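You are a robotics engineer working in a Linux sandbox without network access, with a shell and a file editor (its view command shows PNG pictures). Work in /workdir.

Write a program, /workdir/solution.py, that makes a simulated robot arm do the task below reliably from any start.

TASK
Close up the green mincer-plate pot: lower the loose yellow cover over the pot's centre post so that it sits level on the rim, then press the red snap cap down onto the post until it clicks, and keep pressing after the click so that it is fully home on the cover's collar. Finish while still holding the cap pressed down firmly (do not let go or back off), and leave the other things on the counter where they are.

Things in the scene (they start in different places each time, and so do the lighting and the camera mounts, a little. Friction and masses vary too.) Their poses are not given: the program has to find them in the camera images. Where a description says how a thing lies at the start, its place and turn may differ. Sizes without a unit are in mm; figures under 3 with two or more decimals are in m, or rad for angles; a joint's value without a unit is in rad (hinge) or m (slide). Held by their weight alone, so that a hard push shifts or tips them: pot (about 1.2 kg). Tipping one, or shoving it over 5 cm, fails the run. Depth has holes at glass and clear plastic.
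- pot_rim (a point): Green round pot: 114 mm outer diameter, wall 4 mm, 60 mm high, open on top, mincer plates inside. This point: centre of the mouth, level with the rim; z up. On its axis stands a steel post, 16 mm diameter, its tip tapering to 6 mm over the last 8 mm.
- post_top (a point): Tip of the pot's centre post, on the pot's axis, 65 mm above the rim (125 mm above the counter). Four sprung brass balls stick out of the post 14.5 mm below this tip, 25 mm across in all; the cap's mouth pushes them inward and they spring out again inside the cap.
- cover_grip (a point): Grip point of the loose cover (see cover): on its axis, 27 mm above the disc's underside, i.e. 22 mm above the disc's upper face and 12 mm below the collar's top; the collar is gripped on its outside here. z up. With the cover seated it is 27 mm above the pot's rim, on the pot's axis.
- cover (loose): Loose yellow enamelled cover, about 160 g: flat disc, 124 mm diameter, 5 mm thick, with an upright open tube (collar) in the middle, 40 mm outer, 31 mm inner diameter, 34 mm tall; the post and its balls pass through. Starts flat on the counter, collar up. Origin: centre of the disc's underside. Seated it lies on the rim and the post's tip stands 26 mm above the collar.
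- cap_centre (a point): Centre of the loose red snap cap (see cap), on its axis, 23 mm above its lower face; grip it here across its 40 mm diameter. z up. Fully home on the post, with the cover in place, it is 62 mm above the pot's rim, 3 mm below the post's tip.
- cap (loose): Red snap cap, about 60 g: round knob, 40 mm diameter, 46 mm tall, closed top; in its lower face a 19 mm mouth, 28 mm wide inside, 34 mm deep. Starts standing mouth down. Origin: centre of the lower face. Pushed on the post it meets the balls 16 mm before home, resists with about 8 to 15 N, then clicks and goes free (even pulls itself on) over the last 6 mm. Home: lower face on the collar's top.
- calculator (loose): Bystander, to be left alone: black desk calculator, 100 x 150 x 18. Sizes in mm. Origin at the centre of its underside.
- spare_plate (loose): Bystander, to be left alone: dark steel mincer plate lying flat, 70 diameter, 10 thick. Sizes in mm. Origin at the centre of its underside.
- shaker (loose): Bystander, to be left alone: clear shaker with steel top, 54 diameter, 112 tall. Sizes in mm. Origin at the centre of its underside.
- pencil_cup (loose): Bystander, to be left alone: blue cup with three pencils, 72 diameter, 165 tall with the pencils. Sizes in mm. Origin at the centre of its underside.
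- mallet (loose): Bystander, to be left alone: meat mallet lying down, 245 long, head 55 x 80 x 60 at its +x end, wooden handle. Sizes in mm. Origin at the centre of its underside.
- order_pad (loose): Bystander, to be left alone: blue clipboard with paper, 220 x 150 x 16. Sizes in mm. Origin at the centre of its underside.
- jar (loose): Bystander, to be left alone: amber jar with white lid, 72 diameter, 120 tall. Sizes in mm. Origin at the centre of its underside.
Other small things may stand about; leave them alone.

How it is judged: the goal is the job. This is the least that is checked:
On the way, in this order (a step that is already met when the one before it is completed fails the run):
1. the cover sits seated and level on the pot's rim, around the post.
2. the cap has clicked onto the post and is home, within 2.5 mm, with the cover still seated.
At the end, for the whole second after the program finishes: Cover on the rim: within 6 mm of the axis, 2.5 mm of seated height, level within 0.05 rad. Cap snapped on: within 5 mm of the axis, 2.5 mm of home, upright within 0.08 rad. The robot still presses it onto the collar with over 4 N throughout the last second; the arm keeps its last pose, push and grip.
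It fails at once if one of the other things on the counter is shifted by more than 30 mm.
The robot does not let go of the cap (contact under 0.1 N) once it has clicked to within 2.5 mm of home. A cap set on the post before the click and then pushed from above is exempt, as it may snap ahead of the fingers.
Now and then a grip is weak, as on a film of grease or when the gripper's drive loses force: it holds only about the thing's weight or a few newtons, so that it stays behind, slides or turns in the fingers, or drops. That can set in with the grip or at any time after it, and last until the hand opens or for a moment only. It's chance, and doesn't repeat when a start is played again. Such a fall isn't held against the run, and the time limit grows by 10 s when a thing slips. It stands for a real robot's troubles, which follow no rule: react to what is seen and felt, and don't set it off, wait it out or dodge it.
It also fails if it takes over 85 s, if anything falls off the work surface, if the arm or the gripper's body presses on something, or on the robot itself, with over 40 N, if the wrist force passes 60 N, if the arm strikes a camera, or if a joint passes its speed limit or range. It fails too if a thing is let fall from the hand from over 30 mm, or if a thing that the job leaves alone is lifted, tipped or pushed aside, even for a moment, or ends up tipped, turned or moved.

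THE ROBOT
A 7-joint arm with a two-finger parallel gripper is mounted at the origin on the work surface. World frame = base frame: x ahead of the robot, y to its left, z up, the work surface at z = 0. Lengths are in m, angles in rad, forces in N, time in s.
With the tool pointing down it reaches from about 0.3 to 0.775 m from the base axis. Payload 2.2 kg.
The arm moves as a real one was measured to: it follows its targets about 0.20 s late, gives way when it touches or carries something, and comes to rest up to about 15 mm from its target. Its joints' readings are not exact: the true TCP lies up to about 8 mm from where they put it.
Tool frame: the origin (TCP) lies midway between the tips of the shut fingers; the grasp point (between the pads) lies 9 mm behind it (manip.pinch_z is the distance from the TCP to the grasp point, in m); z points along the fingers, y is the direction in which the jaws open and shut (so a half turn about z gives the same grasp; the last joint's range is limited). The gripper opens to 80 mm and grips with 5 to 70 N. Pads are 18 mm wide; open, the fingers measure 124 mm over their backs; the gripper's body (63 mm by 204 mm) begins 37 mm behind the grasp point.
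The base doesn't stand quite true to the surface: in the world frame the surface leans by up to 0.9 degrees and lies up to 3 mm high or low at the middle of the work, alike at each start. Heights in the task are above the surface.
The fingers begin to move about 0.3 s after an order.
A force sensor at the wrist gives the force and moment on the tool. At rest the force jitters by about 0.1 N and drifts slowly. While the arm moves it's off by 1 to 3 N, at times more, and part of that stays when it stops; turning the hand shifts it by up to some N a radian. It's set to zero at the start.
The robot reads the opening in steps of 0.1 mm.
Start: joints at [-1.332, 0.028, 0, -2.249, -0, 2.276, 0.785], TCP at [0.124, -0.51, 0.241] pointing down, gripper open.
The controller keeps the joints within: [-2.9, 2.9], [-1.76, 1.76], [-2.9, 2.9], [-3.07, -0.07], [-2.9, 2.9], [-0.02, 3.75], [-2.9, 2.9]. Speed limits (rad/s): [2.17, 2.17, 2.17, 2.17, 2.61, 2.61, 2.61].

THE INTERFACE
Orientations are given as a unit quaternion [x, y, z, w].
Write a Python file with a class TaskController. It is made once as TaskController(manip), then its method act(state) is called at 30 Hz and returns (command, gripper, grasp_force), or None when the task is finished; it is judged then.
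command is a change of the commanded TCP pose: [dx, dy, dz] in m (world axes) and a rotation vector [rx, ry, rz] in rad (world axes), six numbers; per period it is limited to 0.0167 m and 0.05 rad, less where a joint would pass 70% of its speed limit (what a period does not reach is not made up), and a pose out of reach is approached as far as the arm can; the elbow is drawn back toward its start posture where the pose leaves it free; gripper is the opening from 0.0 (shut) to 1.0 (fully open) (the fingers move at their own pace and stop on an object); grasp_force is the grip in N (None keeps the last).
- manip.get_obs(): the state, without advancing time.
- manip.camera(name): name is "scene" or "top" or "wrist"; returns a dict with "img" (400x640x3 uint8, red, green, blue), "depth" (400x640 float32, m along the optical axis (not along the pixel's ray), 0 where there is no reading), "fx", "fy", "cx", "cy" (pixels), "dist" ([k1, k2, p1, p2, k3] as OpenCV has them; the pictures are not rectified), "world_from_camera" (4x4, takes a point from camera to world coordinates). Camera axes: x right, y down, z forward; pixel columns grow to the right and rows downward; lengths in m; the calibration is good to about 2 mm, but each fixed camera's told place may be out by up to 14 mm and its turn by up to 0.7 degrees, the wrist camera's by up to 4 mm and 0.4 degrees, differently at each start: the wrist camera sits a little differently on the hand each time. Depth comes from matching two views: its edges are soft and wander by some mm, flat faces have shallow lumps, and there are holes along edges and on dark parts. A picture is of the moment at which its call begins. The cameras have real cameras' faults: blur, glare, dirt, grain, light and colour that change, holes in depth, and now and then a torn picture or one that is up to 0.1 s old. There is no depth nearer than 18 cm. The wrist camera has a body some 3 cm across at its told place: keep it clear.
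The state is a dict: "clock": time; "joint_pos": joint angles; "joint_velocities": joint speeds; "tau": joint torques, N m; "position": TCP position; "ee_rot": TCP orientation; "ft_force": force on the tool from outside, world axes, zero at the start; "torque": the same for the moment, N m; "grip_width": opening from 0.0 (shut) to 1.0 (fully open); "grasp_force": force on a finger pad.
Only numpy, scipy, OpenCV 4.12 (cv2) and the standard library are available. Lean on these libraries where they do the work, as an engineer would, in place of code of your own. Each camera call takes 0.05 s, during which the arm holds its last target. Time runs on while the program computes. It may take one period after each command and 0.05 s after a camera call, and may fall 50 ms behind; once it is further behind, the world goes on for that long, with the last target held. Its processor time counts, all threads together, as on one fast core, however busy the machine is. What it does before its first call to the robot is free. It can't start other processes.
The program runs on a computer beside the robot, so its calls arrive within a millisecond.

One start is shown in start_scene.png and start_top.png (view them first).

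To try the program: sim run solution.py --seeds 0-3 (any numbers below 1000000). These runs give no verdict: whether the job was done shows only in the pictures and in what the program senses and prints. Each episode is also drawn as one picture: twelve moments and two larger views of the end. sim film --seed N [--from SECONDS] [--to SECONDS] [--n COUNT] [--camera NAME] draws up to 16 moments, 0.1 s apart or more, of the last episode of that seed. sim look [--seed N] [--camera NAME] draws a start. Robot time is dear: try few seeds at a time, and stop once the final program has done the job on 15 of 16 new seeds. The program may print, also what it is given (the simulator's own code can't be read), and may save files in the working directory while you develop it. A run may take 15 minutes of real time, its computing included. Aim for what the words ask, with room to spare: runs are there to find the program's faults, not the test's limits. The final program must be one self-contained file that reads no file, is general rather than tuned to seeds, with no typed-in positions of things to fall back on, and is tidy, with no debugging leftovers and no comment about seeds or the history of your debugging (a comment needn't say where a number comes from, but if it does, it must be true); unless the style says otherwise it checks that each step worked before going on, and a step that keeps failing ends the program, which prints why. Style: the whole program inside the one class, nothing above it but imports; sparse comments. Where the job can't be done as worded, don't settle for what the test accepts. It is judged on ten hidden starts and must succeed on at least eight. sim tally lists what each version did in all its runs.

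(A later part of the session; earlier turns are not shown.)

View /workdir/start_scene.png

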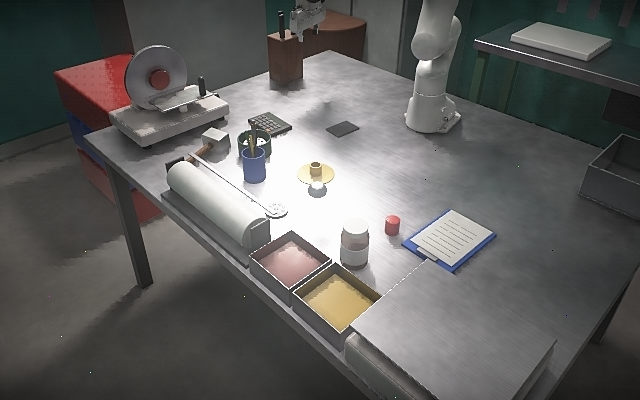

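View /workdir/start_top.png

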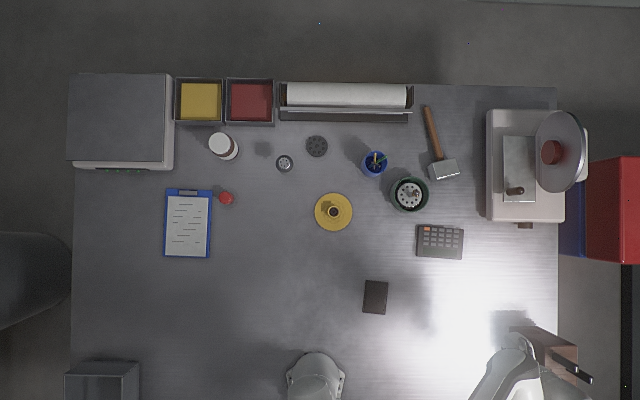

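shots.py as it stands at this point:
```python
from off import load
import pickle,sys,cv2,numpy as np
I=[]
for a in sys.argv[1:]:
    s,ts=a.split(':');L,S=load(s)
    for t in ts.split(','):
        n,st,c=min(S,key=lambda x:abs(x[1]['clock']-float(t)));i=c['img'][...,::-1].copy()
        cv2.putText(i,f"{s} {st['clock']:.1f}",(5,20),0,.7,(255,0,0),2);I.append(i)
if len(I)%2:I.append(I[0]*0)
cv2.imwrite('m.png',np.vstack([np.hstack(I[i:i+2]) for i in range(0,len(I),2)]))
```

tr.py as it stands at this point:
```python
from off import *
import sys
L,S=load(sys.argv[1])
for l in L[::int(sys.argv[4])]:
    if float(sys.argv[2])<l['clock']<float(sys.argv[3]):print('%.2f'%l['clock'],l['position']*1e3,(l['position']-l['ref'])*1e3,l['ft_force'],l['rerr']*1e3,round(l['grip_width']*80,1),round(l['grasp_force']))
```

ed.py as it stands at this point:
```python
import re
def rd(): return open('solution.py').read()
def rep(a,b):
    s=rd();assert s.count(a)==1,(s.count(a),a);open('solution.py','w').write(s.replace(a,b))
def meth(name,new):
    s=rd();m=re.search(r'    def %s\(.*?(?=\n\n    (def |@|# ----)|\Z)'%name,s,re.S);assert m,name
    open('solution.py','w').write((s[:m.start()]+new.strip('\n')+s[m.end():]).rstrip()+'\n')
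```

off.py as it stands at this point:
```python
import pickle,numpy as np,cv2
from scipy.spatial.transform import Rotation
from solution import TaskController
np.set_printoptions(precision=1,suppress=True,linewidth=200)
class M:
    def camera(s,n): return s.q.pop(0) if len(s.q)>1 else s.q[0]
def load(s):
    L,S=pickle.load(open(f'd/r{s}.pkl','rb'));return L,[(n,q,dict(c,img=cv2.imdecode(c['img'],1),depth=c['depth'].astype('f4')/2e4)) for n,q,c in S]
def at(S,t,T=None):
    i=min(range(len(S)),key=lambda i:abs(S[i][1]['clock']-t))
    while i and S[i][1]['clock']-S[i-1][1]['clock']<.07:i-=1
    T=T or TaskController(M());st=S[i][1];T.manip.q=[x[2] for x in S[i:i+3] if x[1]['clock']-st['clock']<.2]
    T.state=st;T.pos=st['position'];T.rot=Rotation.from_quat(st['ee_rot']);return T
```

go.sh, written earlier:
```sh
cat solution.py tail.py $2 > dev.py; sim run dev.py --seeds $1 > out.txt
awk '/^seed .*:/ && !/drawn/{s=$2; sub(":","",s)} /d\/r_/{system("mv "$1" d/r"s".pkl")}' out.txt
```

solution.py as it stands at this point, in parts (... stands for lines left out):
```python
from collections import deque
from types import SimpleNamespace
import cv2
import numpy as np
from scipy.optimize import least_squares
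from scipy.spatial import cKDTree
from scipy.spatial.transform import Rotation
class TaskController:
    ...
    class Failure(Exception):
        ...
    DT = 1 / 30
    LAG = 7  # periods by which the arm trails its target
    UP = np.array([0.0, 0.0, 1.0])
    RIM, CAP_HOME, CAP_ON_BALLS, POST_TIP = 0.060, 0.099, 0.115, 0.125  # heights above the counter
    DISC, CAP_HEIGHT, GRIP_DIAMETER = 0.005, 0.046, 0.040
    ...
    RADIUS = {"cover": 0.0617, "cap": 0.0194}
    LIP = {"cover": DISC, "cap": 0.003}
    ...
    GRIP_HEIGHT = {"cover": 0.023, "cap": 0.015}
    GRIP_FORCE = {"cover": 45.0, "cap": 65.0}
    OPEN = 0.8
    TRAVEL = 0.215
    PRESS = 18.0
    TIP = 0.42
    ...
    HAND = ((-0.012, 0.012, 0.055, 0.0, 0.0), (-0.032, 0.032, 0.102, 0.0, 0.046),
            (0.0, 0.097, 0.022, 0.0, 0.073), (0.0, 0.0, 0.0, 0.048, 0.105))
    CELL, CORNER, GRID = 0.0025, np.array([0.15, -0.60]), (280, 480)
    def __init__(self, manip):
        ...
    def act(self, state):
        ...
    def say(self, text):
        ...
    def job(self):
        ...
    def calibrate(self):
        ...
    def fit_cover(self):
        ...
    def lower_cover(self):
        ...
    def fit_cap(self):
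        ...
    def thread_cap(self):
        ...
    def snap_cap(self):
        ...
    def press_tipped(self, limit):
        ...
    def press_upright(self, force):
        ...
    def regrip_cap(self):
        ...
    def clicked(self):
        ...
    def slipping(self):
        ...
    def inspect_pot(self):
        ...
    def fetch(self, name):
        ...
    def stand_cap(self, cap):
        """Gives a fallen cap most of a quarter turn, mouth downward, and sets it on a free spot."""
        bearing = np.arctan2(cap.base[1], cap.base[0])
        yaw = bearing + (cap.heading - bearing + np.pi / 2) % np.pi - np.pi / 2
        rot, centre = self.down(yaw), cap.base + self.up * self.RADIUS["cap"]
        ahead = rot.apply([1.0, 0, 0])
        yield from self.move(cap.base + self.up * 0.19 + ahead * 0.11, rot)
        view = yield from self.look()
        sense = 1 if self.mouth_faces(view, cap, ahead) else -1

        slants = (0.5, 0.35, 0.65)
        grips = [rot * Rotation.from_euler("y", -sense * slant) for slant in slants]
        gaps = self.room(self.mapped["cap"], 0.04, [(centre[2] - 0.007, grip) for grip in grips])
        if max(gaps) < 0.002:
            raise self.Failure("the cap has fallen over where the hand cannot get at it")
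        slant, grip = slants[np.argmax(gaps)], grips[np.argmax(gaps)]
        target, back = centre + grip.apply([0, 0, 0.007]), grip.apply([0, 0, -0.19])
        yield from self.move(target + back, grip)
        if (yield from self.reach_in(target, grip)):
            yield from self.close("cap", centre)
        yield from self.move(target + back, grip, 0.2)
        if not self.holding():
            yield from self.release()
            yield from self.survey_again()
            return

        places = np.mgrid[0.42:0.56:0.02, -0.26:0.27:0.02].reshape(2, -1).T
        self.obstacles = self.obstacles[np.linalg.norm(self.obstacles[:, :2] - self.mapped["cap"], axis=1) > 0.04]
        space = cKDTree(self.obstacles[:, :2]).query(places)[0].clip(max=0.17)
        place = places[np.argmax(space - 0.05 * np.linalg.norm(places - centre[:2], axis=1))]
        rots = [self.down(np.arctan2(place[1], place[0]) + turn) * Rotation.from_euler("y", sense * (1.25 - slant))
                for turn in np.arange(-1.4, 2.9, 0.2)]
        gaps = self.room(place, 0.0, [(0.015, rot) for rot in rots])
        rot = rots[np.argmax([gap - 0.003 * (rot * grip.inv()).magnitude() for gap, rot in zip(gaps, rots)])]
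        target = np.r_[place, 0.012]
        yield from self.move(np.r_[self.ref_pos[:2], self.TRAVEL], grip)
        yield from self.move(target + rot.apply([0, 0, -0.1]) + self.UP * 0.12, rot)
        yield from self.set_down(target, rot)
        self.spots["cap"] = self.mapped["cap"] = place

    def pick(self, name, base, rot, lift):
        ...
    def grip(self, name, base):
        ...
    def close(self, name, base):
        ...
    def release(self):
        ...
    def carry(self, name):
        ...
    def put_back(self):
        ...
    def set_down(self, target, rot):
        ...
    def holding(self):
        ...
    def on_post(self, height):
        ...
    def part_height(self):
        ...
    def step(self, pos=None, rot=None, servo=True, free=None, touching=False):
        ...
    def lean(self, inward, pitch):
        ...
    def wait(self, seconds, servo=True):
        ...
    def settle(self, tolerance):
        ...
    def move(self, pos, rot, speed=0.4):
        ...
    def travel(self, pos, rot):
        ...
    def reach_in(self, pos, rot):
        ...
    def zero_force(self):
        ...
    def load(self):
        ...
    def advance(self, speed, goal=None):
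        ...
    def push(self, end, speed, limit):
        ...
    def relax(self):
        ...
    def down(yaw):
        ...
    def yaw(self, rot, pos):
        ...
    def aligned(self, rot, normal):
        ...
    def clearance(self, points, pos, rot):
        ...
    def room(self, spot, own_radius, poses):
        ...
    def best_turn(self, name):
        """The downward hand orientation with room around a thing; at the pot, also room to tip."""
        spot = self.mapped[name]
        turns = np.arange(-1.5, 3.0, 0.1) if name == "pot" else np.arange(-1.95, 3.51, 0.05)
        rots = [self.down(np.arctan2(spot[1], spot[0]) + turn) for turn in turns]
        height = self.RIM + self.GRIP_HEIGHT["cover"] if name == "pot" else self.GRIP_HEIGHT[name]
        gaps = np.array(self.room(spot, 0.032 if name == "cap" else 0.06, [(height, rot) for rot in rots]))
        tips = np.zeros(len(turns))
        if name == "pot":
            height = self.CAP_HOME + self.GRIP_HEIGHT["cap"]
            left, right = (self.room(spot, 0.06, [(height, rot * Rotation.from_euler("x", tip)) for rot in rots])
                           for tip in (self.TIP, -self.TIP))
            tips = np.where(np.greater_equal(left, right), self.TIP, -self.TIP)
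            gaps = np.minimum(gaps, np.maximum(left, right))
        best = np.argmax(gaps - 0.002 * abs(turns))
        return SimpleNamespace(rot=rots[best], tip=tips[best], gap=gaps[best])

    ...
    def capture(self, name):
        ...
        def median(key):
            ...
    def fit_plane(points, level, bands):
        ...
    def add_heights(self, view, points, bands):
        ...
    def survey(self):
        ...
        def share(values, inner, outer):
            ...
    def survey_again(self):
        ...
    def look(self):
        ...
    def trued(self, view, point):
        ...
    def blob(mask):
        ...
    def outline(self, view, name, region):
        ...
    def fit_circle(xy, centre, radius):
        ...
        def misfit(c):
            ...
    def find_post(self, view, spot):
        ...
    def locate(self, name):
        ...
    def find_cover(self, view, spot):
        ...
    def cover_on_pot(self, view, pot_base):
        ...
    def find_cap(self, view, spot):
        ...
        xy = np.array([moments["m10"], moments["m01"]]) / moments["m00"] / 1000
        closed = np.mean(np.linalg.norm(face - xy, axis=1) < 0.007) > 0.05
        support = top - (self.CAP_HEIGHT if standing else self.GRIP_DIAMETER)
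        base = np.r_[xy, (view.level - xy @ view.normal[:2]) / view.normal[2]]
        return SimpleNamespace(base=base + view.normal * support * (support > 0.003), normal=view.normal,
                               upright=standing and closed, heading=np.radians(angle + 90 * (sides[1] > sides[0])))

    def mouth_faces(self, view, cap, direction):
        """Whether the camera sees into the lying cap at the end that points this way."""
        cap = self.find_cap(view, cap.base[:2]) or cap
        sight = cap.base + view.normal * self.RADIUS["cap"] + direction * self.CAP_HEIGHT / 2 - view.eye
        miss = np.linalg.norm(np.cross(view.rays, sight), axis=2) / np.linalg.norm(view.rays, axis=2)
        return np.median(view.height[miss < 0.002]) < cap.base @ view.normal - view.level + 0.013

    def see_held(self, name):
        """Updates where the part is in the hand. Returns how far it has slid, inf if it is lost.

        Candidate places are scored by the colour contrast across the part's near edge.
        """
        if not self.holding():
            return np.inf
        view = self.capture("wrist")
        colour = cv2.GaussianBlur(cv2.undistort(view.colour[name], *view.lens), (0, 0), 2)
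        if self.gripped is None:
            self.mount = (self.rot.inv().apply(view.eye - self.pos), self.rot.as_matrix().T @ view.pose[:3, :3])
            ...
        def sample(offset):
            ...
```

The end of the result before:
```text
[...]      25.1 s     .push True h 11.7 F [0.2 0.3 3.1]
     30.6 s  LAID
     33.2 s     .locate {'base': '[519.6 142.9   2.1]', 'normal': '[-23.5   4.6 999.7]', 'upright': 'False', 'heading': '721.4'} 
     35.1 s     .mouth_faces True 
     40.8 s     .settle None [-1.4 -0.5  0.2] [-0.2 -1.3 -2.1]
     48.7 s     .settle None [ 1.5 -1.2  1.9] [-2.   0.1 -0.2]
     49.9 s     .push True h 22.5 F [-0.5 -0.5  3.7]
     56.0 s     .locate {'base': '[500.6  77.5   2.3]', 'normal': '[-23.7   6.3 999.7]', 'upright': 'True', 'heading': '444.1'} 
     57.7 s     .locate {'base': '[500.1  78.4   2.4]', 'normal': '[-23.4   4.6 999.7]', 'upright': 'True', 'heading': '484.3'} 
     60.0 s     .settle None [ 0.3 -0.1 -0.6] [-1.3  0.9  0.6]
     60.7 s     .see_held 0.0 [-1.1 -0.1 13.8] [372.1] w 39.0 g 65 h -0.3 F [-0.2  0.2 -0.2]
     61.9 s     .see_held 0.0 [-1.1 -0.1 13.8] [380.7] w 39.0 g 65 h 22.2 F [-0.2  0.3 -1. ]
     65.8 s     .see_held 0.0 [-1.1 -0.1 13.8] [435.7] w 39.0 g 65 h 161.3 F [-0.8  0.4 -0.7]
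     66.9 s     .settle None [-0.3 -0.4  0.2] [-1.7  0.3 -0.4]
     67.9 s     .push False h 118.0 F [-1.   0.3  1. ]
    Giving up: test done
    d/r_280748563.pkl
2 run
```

```bash
cd /workdir; sed -i 's/np.arange(-1.95, 3.51, 0.05)/np.arange(-1.9, 3.41, 0.05)/' solution.py
cat > x7.tmpl <<'E'
_act=TaskController.act
def act(s,st):
    on=getattr(s,'fault',0)
    if on==1 and MODE in('press','after'): st=dict(st,grasp_force=65.)
    r=_act(s,st)
    if r is None: return r
    c,o,f=r
    if on==0 and o==0:
        if MODE=='cap' and f==65 and s.pos[2]>.2 or MODE=='cover' and f==45 and s.pos[2]>.2: on=1
        if MODE=='press' and f==65 and s.borne>20 or MODE=='after' and f==65 and s.borne>20 and s.part_height()<.103: on=1
        if on: s.say('FAULT');s.tf=st['clock']
    if on==1:
        if o>0: on=2
        elif MODE in('cap','cover'):
            o=.6
            if st['clock']>s.tf+.25:on=2
        else: f=5.
    s.fault=on
    return c,o,f
TaskController.act=act
E
for a in cap:11 cover:7 press:5 after:13; do (echo "MODE='${a%:*}'"; cat x7.tmpl) > x7.py; sh go.sh ${a#*:} x7.py; head -2 out.txt; sed -n '/FAULT/,$p' out.txt | grep -v -e best_turn -e settle | cut -c1-140; done
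```

```text
seed 11: ran (94.38 s, 0.33 s of it while the program computed)
  peaks (forces smoothed over 0.04 s; joint_speed as a share of its limit): {'wrist_N': 7.45, 'joint_speed': 0.66}
     36.7 s  FAULT
     39.1 s     .see_held inf [-0.8  0.5 13.7] [315.1] w 0.4 g 0 h 161.5 F [ 0.3 -1.6  0.3]
     39.1 s  the cap slipped on the way
     44.9 s     .locate {'base': '[343.7 106.5  -2.6]', 'normal': '[-25.3  12.9 999.6]', 'upright': 'False', 'heading': '1179.6'} 
     47.1 s     .mouth_faces True 
     60.9 s     .push True h 20.1 F [-0.6 -0.6  4.1]
     67.0 s     .locate {'base': '[413.6 165.5  -2.4]', 'normal': '[-26.8  10.4 999.6]', 'upright': 'False', 'heading': '688.1'} 
     68.5 s     .mouth_faces True 
     82.5 s     .push False h 15.3 F [-0.3 -0.1  0.1]
     88.0 s     .locate {'base': '[423.4 169.4  -2.3]', 'normal': '[-26.8  10.3 999.6]', 'upright': 'False', 'heading': '988.5'} 
     89.8 s     .mouth_faces False 
    d/r_449518341.pkl
seed 11 drawn, picture: /workdir/pics/film_42_11.png
1 run
seed 7: ran (69.36 s, 0.41 s of it while the program computed)
  peaks (forces smoothed over 0.04 s; joint_speed as a share of its limit): {'wrist_N': 40.48, 'joint_speed': 0.43}
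     20.4 s  FAULT
     23.1 s     .see_held inf [-0.7 -1.5 22. ] [369.7] w 0.4 g 0 h 163.4 F [ 0.2  0.3 -0.5]
     23.1 s  the cover slipped on the way
     28.2 s     .find_post [ 478.6 -160.5    1.6] 
     28.2 s     .cover_on_pot None 
     28.2 s  the cover is not seated
     30.9 s     .locate {'base': '[578.5 224.6   0.4]', 'normal': '[-24.    8.  999.7]', 'radius': '61.7', 'upright': 'True'} 
     32.6 s     .locate {'base': '[578.3 225.4   0.9]', 'normal': '[-23.1   6.4 999.7]', 'radius': '61.7', 'upright': 'True'} 
     35.5 s     .see_held 0.0 [-0.9 -1.5 21.9] [376.4] w 38.4 g 45 h -0.4 F [-0.1 -0.8  0.8]
     36.6 s     .see_held 0.0 [-0.9 -1.5 21.9] [382.6] w 38.4 g 45 h 20.0 F [-0.2 -0.7 -1.8]
     40.9 s     .see_held 0.5 [-0.9 -1.5 22.4] [389.6] w 38.4 g 45 h 162.8 F [ 1.8 -0.2 -3.6]
     43.3 s     .push False h 71.9 F [-0.5 -0.5  0.3]
     44.0 s     .push True h 59.8 F [-0.5  0.3  4.5]
     47.6 s     .find_post [ 478.7 -160.2    1.6] 
     47.6 s     .cover_on_pot {'base': '[ 475.7 -156.8   62.3]', 'normal': '[-17.2  16.9 999.7]', 'radius': '61.7', 'upright': 'True', 'seat
     47.6 s  the cover is seated
     49.8 s     .locate {'base': '[433.7   6.7   0.2]', 'normal': '[-21.1  11.4 999.7]', 'upright': 'True', 'heading': '2042.3'} 
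     51.5 s     .locate {'base': '[434.1   7.3   0.5]', 'normal': '[-21.4   8.9 999.7]', 'upright': 'True', 'heading': '14.0'} 
     54.6 s     .see_held 0.0 [-0.8 -1.6 13.9] [464.8] w 38.3 g 65 h -0.2 F [-0.   0.1  0.1]
     55.7 s     .see_held 0.0 [-0.8 -1.6 13.9] [463.1] w 38.3 g 65 h 21.8 F [-0.  -0.1 -1.3]
     59.5 s     .see_held 0.0 [-0.8 -1.6 13.9] [384.3] w 38.3 g 65 h 161.5 F [-0.2 -1.5 -1.1]
     61.8 s     .push False h 117.8 F [-0.2 -0.4 -0.4]
     65.8 s     .press_tipped None h 105.8 borne 39 F [-4.3 -7.9 51.8]
     65.8 s     .see_held 0.0 [-0.8 -1.6 13.9] [365.5] w 38.3 g 65 h 105.8 F [-4.3 -7.9 51.8]
     67.8 s     .see_held 0.6 [-1.2 -1.6 14.4] [397.7] w 38.3 g 65 h 98.7 F [-0.6  0.7 18.7]
     67.8 s     .press_upright None h 98.7 borne 19 F [-0.6  0.7 18.7]
     67.8 s  the cap is home, held down with 19 N
    d/r_571684639.pkl
seed 7 drawn, picture: /workdir/pics/film_43_7.png
1 run
seed 5: ran (60.09 s, 0.19 s of it while the program computed)
  peaks (forces smoothed over 0.04 s; joint_speed as a share of its limit): {'wrist_N': 40.16, 'joint_speed': 0.57}
     46.0 s  FAULT
     46.1 s     .press_tipped None h 108.6 borne 19 F [ 1.7 -3.4 10.1]
     46.1 s     .see_held 3.0 [-0.9  0.4 10.9] [271.7] w 40.1 g 65 h 110.8 F [ 1.7 -3.4 10.1]
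     48.1 s     .see_held 11.3 [1.5 0.4 2.9] [338.8] w 39.9 g 65 h 111.8 F [-0.5  1.3 17.9]
     48.1 s     .press_upright None h 111.8 borne 18 F [-0.5  1.3 17.9]
     48.1 s  the cap did not click
     48.1 s  the grip on the cap is weak, gripping it anew
     52.6 s     .see_held 0.0 [ 3.6  0.3 16.7] [298.4] w 38.8 g 65 h 115.0 F [-0.4 -0.1  0.9]
     56.6 s     .press_tipped None h 104.5 borne 36 F [ 1.6 -4.  24.7]
     56.6 s     .see_held 0.5 [ 3.6  0.3 16.2] [290.4] w 38.8 g 65 h 105.0 F [ 1.6 -4.  24.7]
     58.6 s     .see_held 0.0 [ 3.6  0.3 16.7] [291.8] w 38.8 g 65 h 98.3 F [-0.6  1.4 18.1]
     58.6 s     .press_upright None h 98.3 borne 18 F [-0.6  1.4 18.1]
     58.6 s  the cap is home, held down with 18 N
    d/r_687797367.pkl
seed 5 drawn, picture: /workdir/pics/film_44_5.png
1 run
seed 13: ran (53.88 s, 0.26 s of it while the program computed)
  peaks (forces smoothed over 0.04 s; joint_speed as a share of its limit): {'wrist_N': 48.6, 'joint_speed': 0.55}
     50.3 s  FAULT
     52.4 s     .see_held 13.4 [5.  1.3 1.8] [371.9] w 38.7 g 65 h 95.2 F [ 0.7 -0.  17.4]
     52.4 s     .press_upright None h 95.2 borne 17 F [ 0.7 -0.  17.4]
     52.4 s  the cap is home, held down with 17 N
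    d/r_775301372.pkl
seed 13 drawn, picture: /workdir/pics/film_45_13.png
1 run
```

```bash
cd /workdir; python3 shots.py 11:44.9,47.1,67,68.5,88,89.8 13:52.4 5:52.6; python3 tr.py 11 50 63 10; python3 tr.py 13 50 52.5 3
```

View /workdir/m.png

```text
50.15 [354.1 131.   66.4] [ 6.4 14.1 29.5] [ 2.6  4.2 -1. ] [-12.4   3.5  -1.5] 64.0 0
50.48 [347.1 115.2  34.6] [ 2.1  4.8 10.6] [ 2.7  3.5 -1.4] [-8.2  3.8 -2.1] 64.0 0
50.82 [346.8 111.2  25.8] [2.3 2.1 4.3] [ 1.3  3.7 -1.1] [-0.8  1.3 -2.8] 64.0 0
51.15 [344.5 107.7  19.5] [2.2 3.7 8.1] [ 1.1  3.8 -1. ] [ 1.7 -2.4  0.3] 64.0 0
51.48 [341.5 103.3  10.4] [-0.7 -0.3 -0.2] [ 1.3  4.  -1.4] [-0.   1.  -0.2] 64.0 0
51.82 [341.8 103.3   9.9] [-0.4 -0.3 -0.8] [ 1.5  3.7 -0.8] [-1.7 -1.1  2.6] 64.0 0
52.15 [342.3 103.   10.1] [ 0.1 -0.6 -0.5] [ 1.5  4.  -1.3] [-3.4 -3.2  3.6] 39.1 65
52.48 [342.7 102.9  10.3] [-0.  -2.1 -3. ] [ 1.7  3.9 -1.8] [-4.8 -5.   4.9] 39.1 65
52.82 [341.6 105.6  11.6] [ -7.6 -14.9 -32.4] [ 1.9  3.4 -2.3] [-4.  -4.4 -1.9] 39.1 65
53.15 [348.9 125.2  48.4] [-11.8 -23.4 -51.3] [ 0.4  3.6 -2.9] [-9.2 -3.8 -9.9] 39.1 65
53.48 [362.3 154.5 109.6] [ -9.6 -21.1 -43.7] [ 0.2  3.6 -1.4] [-6.9 -9.9 -6.4] 39.1 65
53.82 [371.2 177.  157.6] [ -5.5 -10.3 -18.7] [ 1.1  4.7 -0.2] [ -3.  -11.5  -3.2] 39.1 65
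54.15 [374.3 183.3 171.3] [ -2.6  -4.5 -13.1] [ 2.2  3.4 -1.8] [-1.6 -3.9 -1.5] 39.1 65
54.48 [377.9 186.6 195.2] [  1.   -1.2 -19.8] [ 2.8  4.8 -1.5] [-8.9  7.3 -2.4] 39.1 65
54.82 [379.  189.1 215.9] [1.6 3.4 1.2] [ 1.9  4.1 -1.3] [-29.9  10.2  -0.6] 39.1 65
55.15 [379.6 190.3 215.6] [-0.5 14.5  2.3] [ 1.4  4.6 -1.6] [-137.3   61.7    1.2] 39.1 65
55.48 [386.8 177.3 213.3] [ 3.3 14.7  1.8] [ 1.   3.1 -0.8] [-164.    80.7   -0.1] 39.1 65
55.82 [389.3 162.8 212.4] [ 2.3 13.4  2.7] [2.8 4.3 0.5] [-158.7   82.9    3.2] 39.1 65
56.15 [392.5 145.3 210.9] [2.1 9.1 3. ] [ 1.5  0.5 -0.2] [-155.5   80.5    3.3] 39.1 65
56.48 [394.9 131.2 209.5] [1.1 7.7 3.4] [ 0.2  1.1 -0.1] [-144.9   71.4    6.1] 39.1 65
56.82 [396.1 119.1 207.5] [0.6 2.2 2.3] [ 0.7 -0.2  0.1] [-71.6  35.5   9.7] 39.1 65
57.15 [395.6 116.2 207.1] [-0.1 -0.2  2. ] [ 0.4 -0.4 -0. ] [-14.    1.7   6.6] 39.1 65
57.48 [395.3 117.6 207.2] [-1.7 -2.5 11.6] [ 0.3 -0.  -0.3] [  6.4 -10.5  -1.3] 39.1 65
57.82 [390.3 126.  190.3] [-12.3  -9.   32.7] [-1.  -0.  -0.4] [ 29.7 -10.8  -4.8] 39.1 65
58.15 [395.9 140.7 153.9] [-13.4 -12.   41.6] [ 0.2  0.6 -0.4] [35.  -4.8 -3.9] 39.1 65
58.48 [407.1 159.7 109.7] [ -8.7 -10.4  41.7] [ 0.9  1.6 -0.7] [ 6.6 -1.5  5. ] 39.1 65
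58.82 [415.1 172.   64.7] [-4.3 -7.6 21. ] [ 0.3  0.8 -0.6] [-11.6   6.4   7.9] 39.1 65
59.15 [420.4 176.4  43.2] [ 0.7 -3.8  1.2] [ 0.5  0.5 -0.1] [-14.    8.4   5.8] 39.1 65
59.48 [421.8 179.6  40.4] [ 2.1 -0.7  2.6] [-0.2  0.2 -0.2] [3.6 1.3 2. ] 39.1 65
59.82 [419.8 181.5  36.3] [0.  1.4 6.8] [ 0.4 -0.5 -0.1] [15.7 -3.   1.5] 39.1 65
60.15 [419.4 180.7  28.4] [-0.5  0.6  7.2] [ 0.1 -0.  -0.4] [ 9.4 -1.8  1. ] 39.1 65
60.48 [419.9 180.4  20.4] [-0.1  0.4  7.5] [0.2 0.3 0. ] [ 1.6 -0.7  0.5] 39.1 65
60.82 [420.2 180.   12.1] [0.1 0.  7.6] [ 0.5 -0.3 -0.1] [-0.3 -0.3  0. ] 39.1 65
61.15 [421.5 180.5  11.1] [2.  1.  0.8] [-1.1 -0.5  7.6] [ 6.  -2.2 -4.4] 39.1 65
61.48 [421.6 180.7  11.5] [ 2.1  1.2 -3.9] [0.2 0.6 2.6] [-4.8 -0.1 -7.2] 39.1 65
61.82 [421.7 180.7  11.5] [ 0. -0.  0.] [-0.1  0.5  1.8] [ -3.1   2.7 -11.6] 39.1 65
62.15 [421.2 179.9  11. ] [-0.5 -0.8 -0.7] [-0.2  0.3  0.6] [ -4.9   5.9 -13.8] 62.5 0
62.48 [420.9 179.9  11.5] [ -0.8  -0.8 -15.7] [-0.1 -0.1 -0.1] [-5.5  5.  -3.7] 64.0 0
62.82 [424.  179.1  33.5] [  2.3  -1.7 -48. ] [1.2 0.7 0.5] [-14.    1.4  15.9] 64.0 0
50.05 [ 511.6 -192.2  124.8] [ 5.4 -3.8 73.2] [ -6.  -11.7  42.9] [ 9.5  0.4 -3.9] 38.3 65
50.30 [ 511.1 -187.6  117.7] [ 4.6 -0.5 63.9] [ 5.2 -3.6 11.2] [35.1 -8.7  4.9] 40.1 65
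50.40 [ 508.5 -181.7  108.5] [ 1.8  3.6 52.5] [-3.  -6.4 32.1] [64.1 -8.2 14.5] 42.2 65
50.50 [ 508.7 -181.5  108.3] [ 2.3  2.4 48.2] [-3.2 -6.9 32.9] [ 77.  -13.8  18.6] 42.3 65
50.60 [ 509.  -181.2  108. ] [ 2.9  1.6 43.8] [-3.5 -6.2 30. ] [ 82.7 -17.2  18.3] 42.3 65
50.70 [ 509.2 -181.1  107.4] [ 3.3  0.9 40. ] [-2.3 -6.3 27.1] [ 83.8 -20.   17.4] 41.9 65
50.80 [ 509.3 -181.   106.7] [ 3.4  0.4 36.6] [-0.7 -5.4 24.6] [ 83.1 -22.7  17.3] 41.3 65
50.90 [ 509.5 -181.1  106. ] [ 3.4 -0.1 34. ] [-1.  -4.6 22.3] [ 82.1 -24.9  17.9] 40.8 65
51.00 [ 509.6 -181.   105.4] [ 3.7 -0.5 31.9] [-2.2 -5.6 20.8] [ 81.5 -26.7  18.3] 40.2 65
51.10 [ 509.8 -181.   104.7] [ 3.8 -0.9 30.2] [-0.3 -3.1 19.5] [ 80.9 -28.   18.2] 39.9 65
51.20 [ 509.9 -180.9  104. ] [ 4.2 -1.4 29. ] [-1.2 -2.2 18.6] [ 80.4 -28.8  17.7] 39.7 65
51.30 [ 510.  -180.8  103.3] [ 4.5 -1.7 28. ] [ 0.1 -2.7 18.3] [ 79.9 -29.2  17.1] 39.4 65
51.40 [ 510.2 -180.7  102.6] [ 4.7 -1.8 27.1] [ 0.8 -3.7 16.2] [ 79.2 -29.6  16.4] 39.2 65
51.50 [ 510.1 -180.7  101.9] [ 3.9 -1.8 27.5] [ 3.5 -2.3 12.9] [ 44.9 -19.4  15.4] 39.0 65
51.60 [ 510.2 -180.6  101.3] [ 4.  -1.2 27.8] [ 1.  -4.1 14.1] [ 17.5 -13.4  14.1] 38.7 65
51.70 [ 510.3 -180.7  101.1] [ 4.  -1.2 28.2] [ 0.8 -2.4 15.4] [  6.6 -12.2  11.8] 38.7 65
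51.80 [ 510.3 -180.6  101. ] [ 3.9 -1.2 28.7] [ 1.9 -2.6 15.3] [  2.9 -11.2   9.7] 38.7 65
51.90 [ 510.3 -180.6  100.9] [ 3.5 -1.1 29.3] [ 2.4 -3.  14.5] [  0.5 -10.3   7.7] 38.7 65
52.00 [ 510.3 -180.6  100.9] [ 3.1 -0.9 29.8] [ 2.3 -3.1 15.5] [-1.2 -9.7  5.8] 38.7 65
52.10 [ 510.2 -180.6  100.8] [ 2.5 -0.7 30.3] [ 3.1 -3.1 15.2] [-2.3 -9.3  4.1] 38.7 65
52.20 [ 510.3 -180.6  100.8] [ 1.9 -0.6 30.7] [ 2.9 -3.2 15.1] [-3.  -9.   2.9] 38.7 65
52.30 [ 510.3 -180.6  100.8] [ 1.5 -0.5 31. ] [ 2.2 -2.7 15.8] [-3.5 -8.9  2. ] 38.7 65
```

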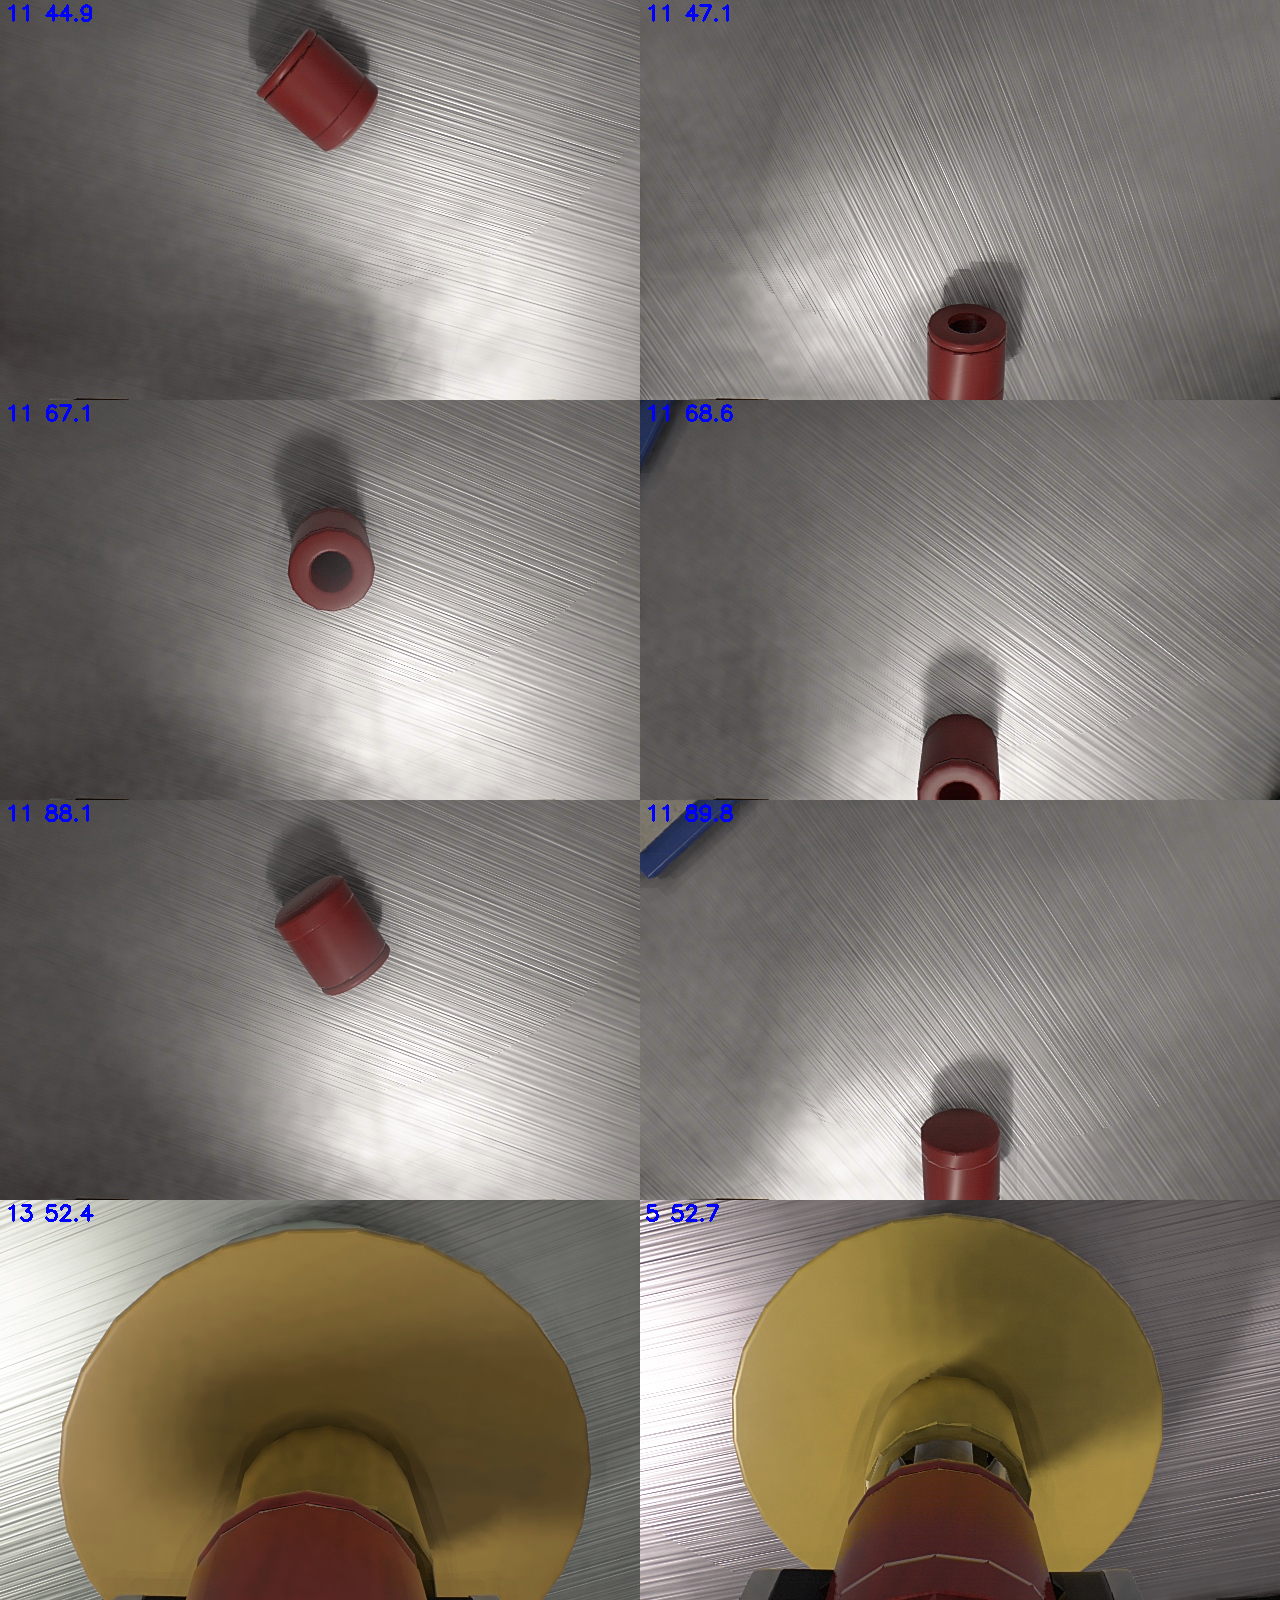

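```bash
cd /workdir; cat > p8.py <<'E'
from ed import *
rep("sense = 1 if self.mouth_faces(view, cap, ahead) else -1","sense = -1 if self.mouth_faces(view, cap, ahead) else 1")
rep("ahead * 0.11","ahead * 0.1")
meth('mouth_faces','''
    def mouth_faces(self, view, cap, direction):
        """Whether the end of the lying cap that points this way has a hole in its middle."""
        axes = np.array([direction, np.cross(self.UP, direction), view.normal])
        along, across, height = axes @ (view.points[view.valid] - cap.base).T
        band = (abs(height - self.RADIUS["cap"]) < 0.006) & (abs(across) < 0.025) & (abs(along) < 0.04)
        if band.sum() < 50:
            raise self.Failure("the fallen cap could not be made out")
        face = band & (along > np.percentile(along[band], 85) - 0.0025)
        middle = np.mean(np.percentile(across[face], [3, 97]))
        self.dbg = np.mean(abs(across[face] - middle) < 0.005)
        return np.mean(abs(across[face] - middle) < 0.005) < 0.15
''')
E
python3 p8.py; python3 -c "
from off import *
from types import SimpleNamespace as N
for s,t,b in((0,37.6,[520.4,100,1.3]),(3,35.1,[519.6,142.9,2.1]),(11,47.1,[343.7,106.5,-2.6]),(11,89.8,[423.4,169.4,-2.3])):
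  T=at(load(s)[1],t);v=T.capture('wrist');T.add_heights(v,v.points[v.valid][::20],(.008,.004,.002))
  print(s,T.mouth_faces(v,N(base=np.array(b)/1e3),T.rot.apply([1,0,0])),T.dbg)
"; (echo "MODE='cap'"; cat x7.tmpl) > x7.py; sh go.sh 11,3 x7.py; grep -A1 '^seed.*:' out.txt; awk '/^seed/{p=0}/FAULT/{p=1}p' out.txt | grep -v -e best_turn -e settle -e see_held| cut -c1-140
```

```text
0 False 0.28634361233480177
3 False 0.2857142857142857
11 True 0.0022675736961451248
11 False 0.2757158006362672
seed 11: ran (93.94 s, 0.38 s of it while the program computed)
  peaks (forces smoothed over 0.04 s; joint_speed as a share of its limit): {'wrist_N': 39.57, 'joint_speed': 0.67}
--
seed 3: stopped at 85.00 s: out of time (85.0 s, 0.33 s of it while the program computed)
  peaks (forces smoothed over 0.04 s; joint_speed as a share of its limit): {'wrist_N': 22.03, 'joint_speed': 0.44}
--
seed 3 drawn, picture: /workdir/pics/film_47_3.png
seed 11 drawn, picture: /workdir/pics/film_47_11.png
2 run
     42.6 s  FAULT
     44.9 s  the cap slipped on the way
     50.4 s     .locate {'base': '[368.5  17.6  -1.9]', 'normal': '[-23.7  17.  999.6]', 'upright': 'False', 'heading': '1655.9'} 
     53.4 s     .mouth_faces True 
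     68.2 s     .push True h 21.4 F [-1.3 -0.   5.1]
     74.6 s     .locate {'base': '[421.  174.3  -2.4]', 'normal': '[-27.   10.1 999.6]', 'upright': 'True', 'heading': '1144.0'} 
     76.3 s     .locate {'base': '[420.6 175.5  -2.2]', 'normal': '[-26.    7.9 999.6]', 'upright': 'True', 'heading': '157.7'} 
     86.5 s     .push False h 117.8 F [ 0.1 -0.6  1.1]
     90.4 s     .press_tipped None h 105.0 borne 34 F [ 4.1 -3.6 18.2]
     92.4 s     .press_upright None h 99.4 borne 18 F [-0.1  0.8 18.6]
     92.4 s  the cap is home, held down with 19 N
    d/r_124362728.pkl
     40.1 s  FAULT
     42.8 s  the cap slipped on the way
     47.8 s     .locate {'base': '[482.7 101.6   2. ]', 'normal': '[-23.8   5.8 999.7]', 'upright': 'False', 'heading': '1718.6'} 
     50.6 s     .mouth_faces True 
     64.9 s     .push True h 22.1 F [-0.9 -0.5  5. ]
     70.8 s     .locate {'base': '[499.   82.4   2.2]', 'normal': '[-23.7   5.9 999.7]', 'upright': 'True', 'heading': '2611.7'} 
     72.5 s     .locate {'base': '[498.5  83.5   2.3]', 'normal': '[-23.3   4.2 999.7]', 'upright': 'True', 'heading': '429.0'} 
     82.7 s     .push False h 117.9 F [-1.6 -0.   1.3]
```

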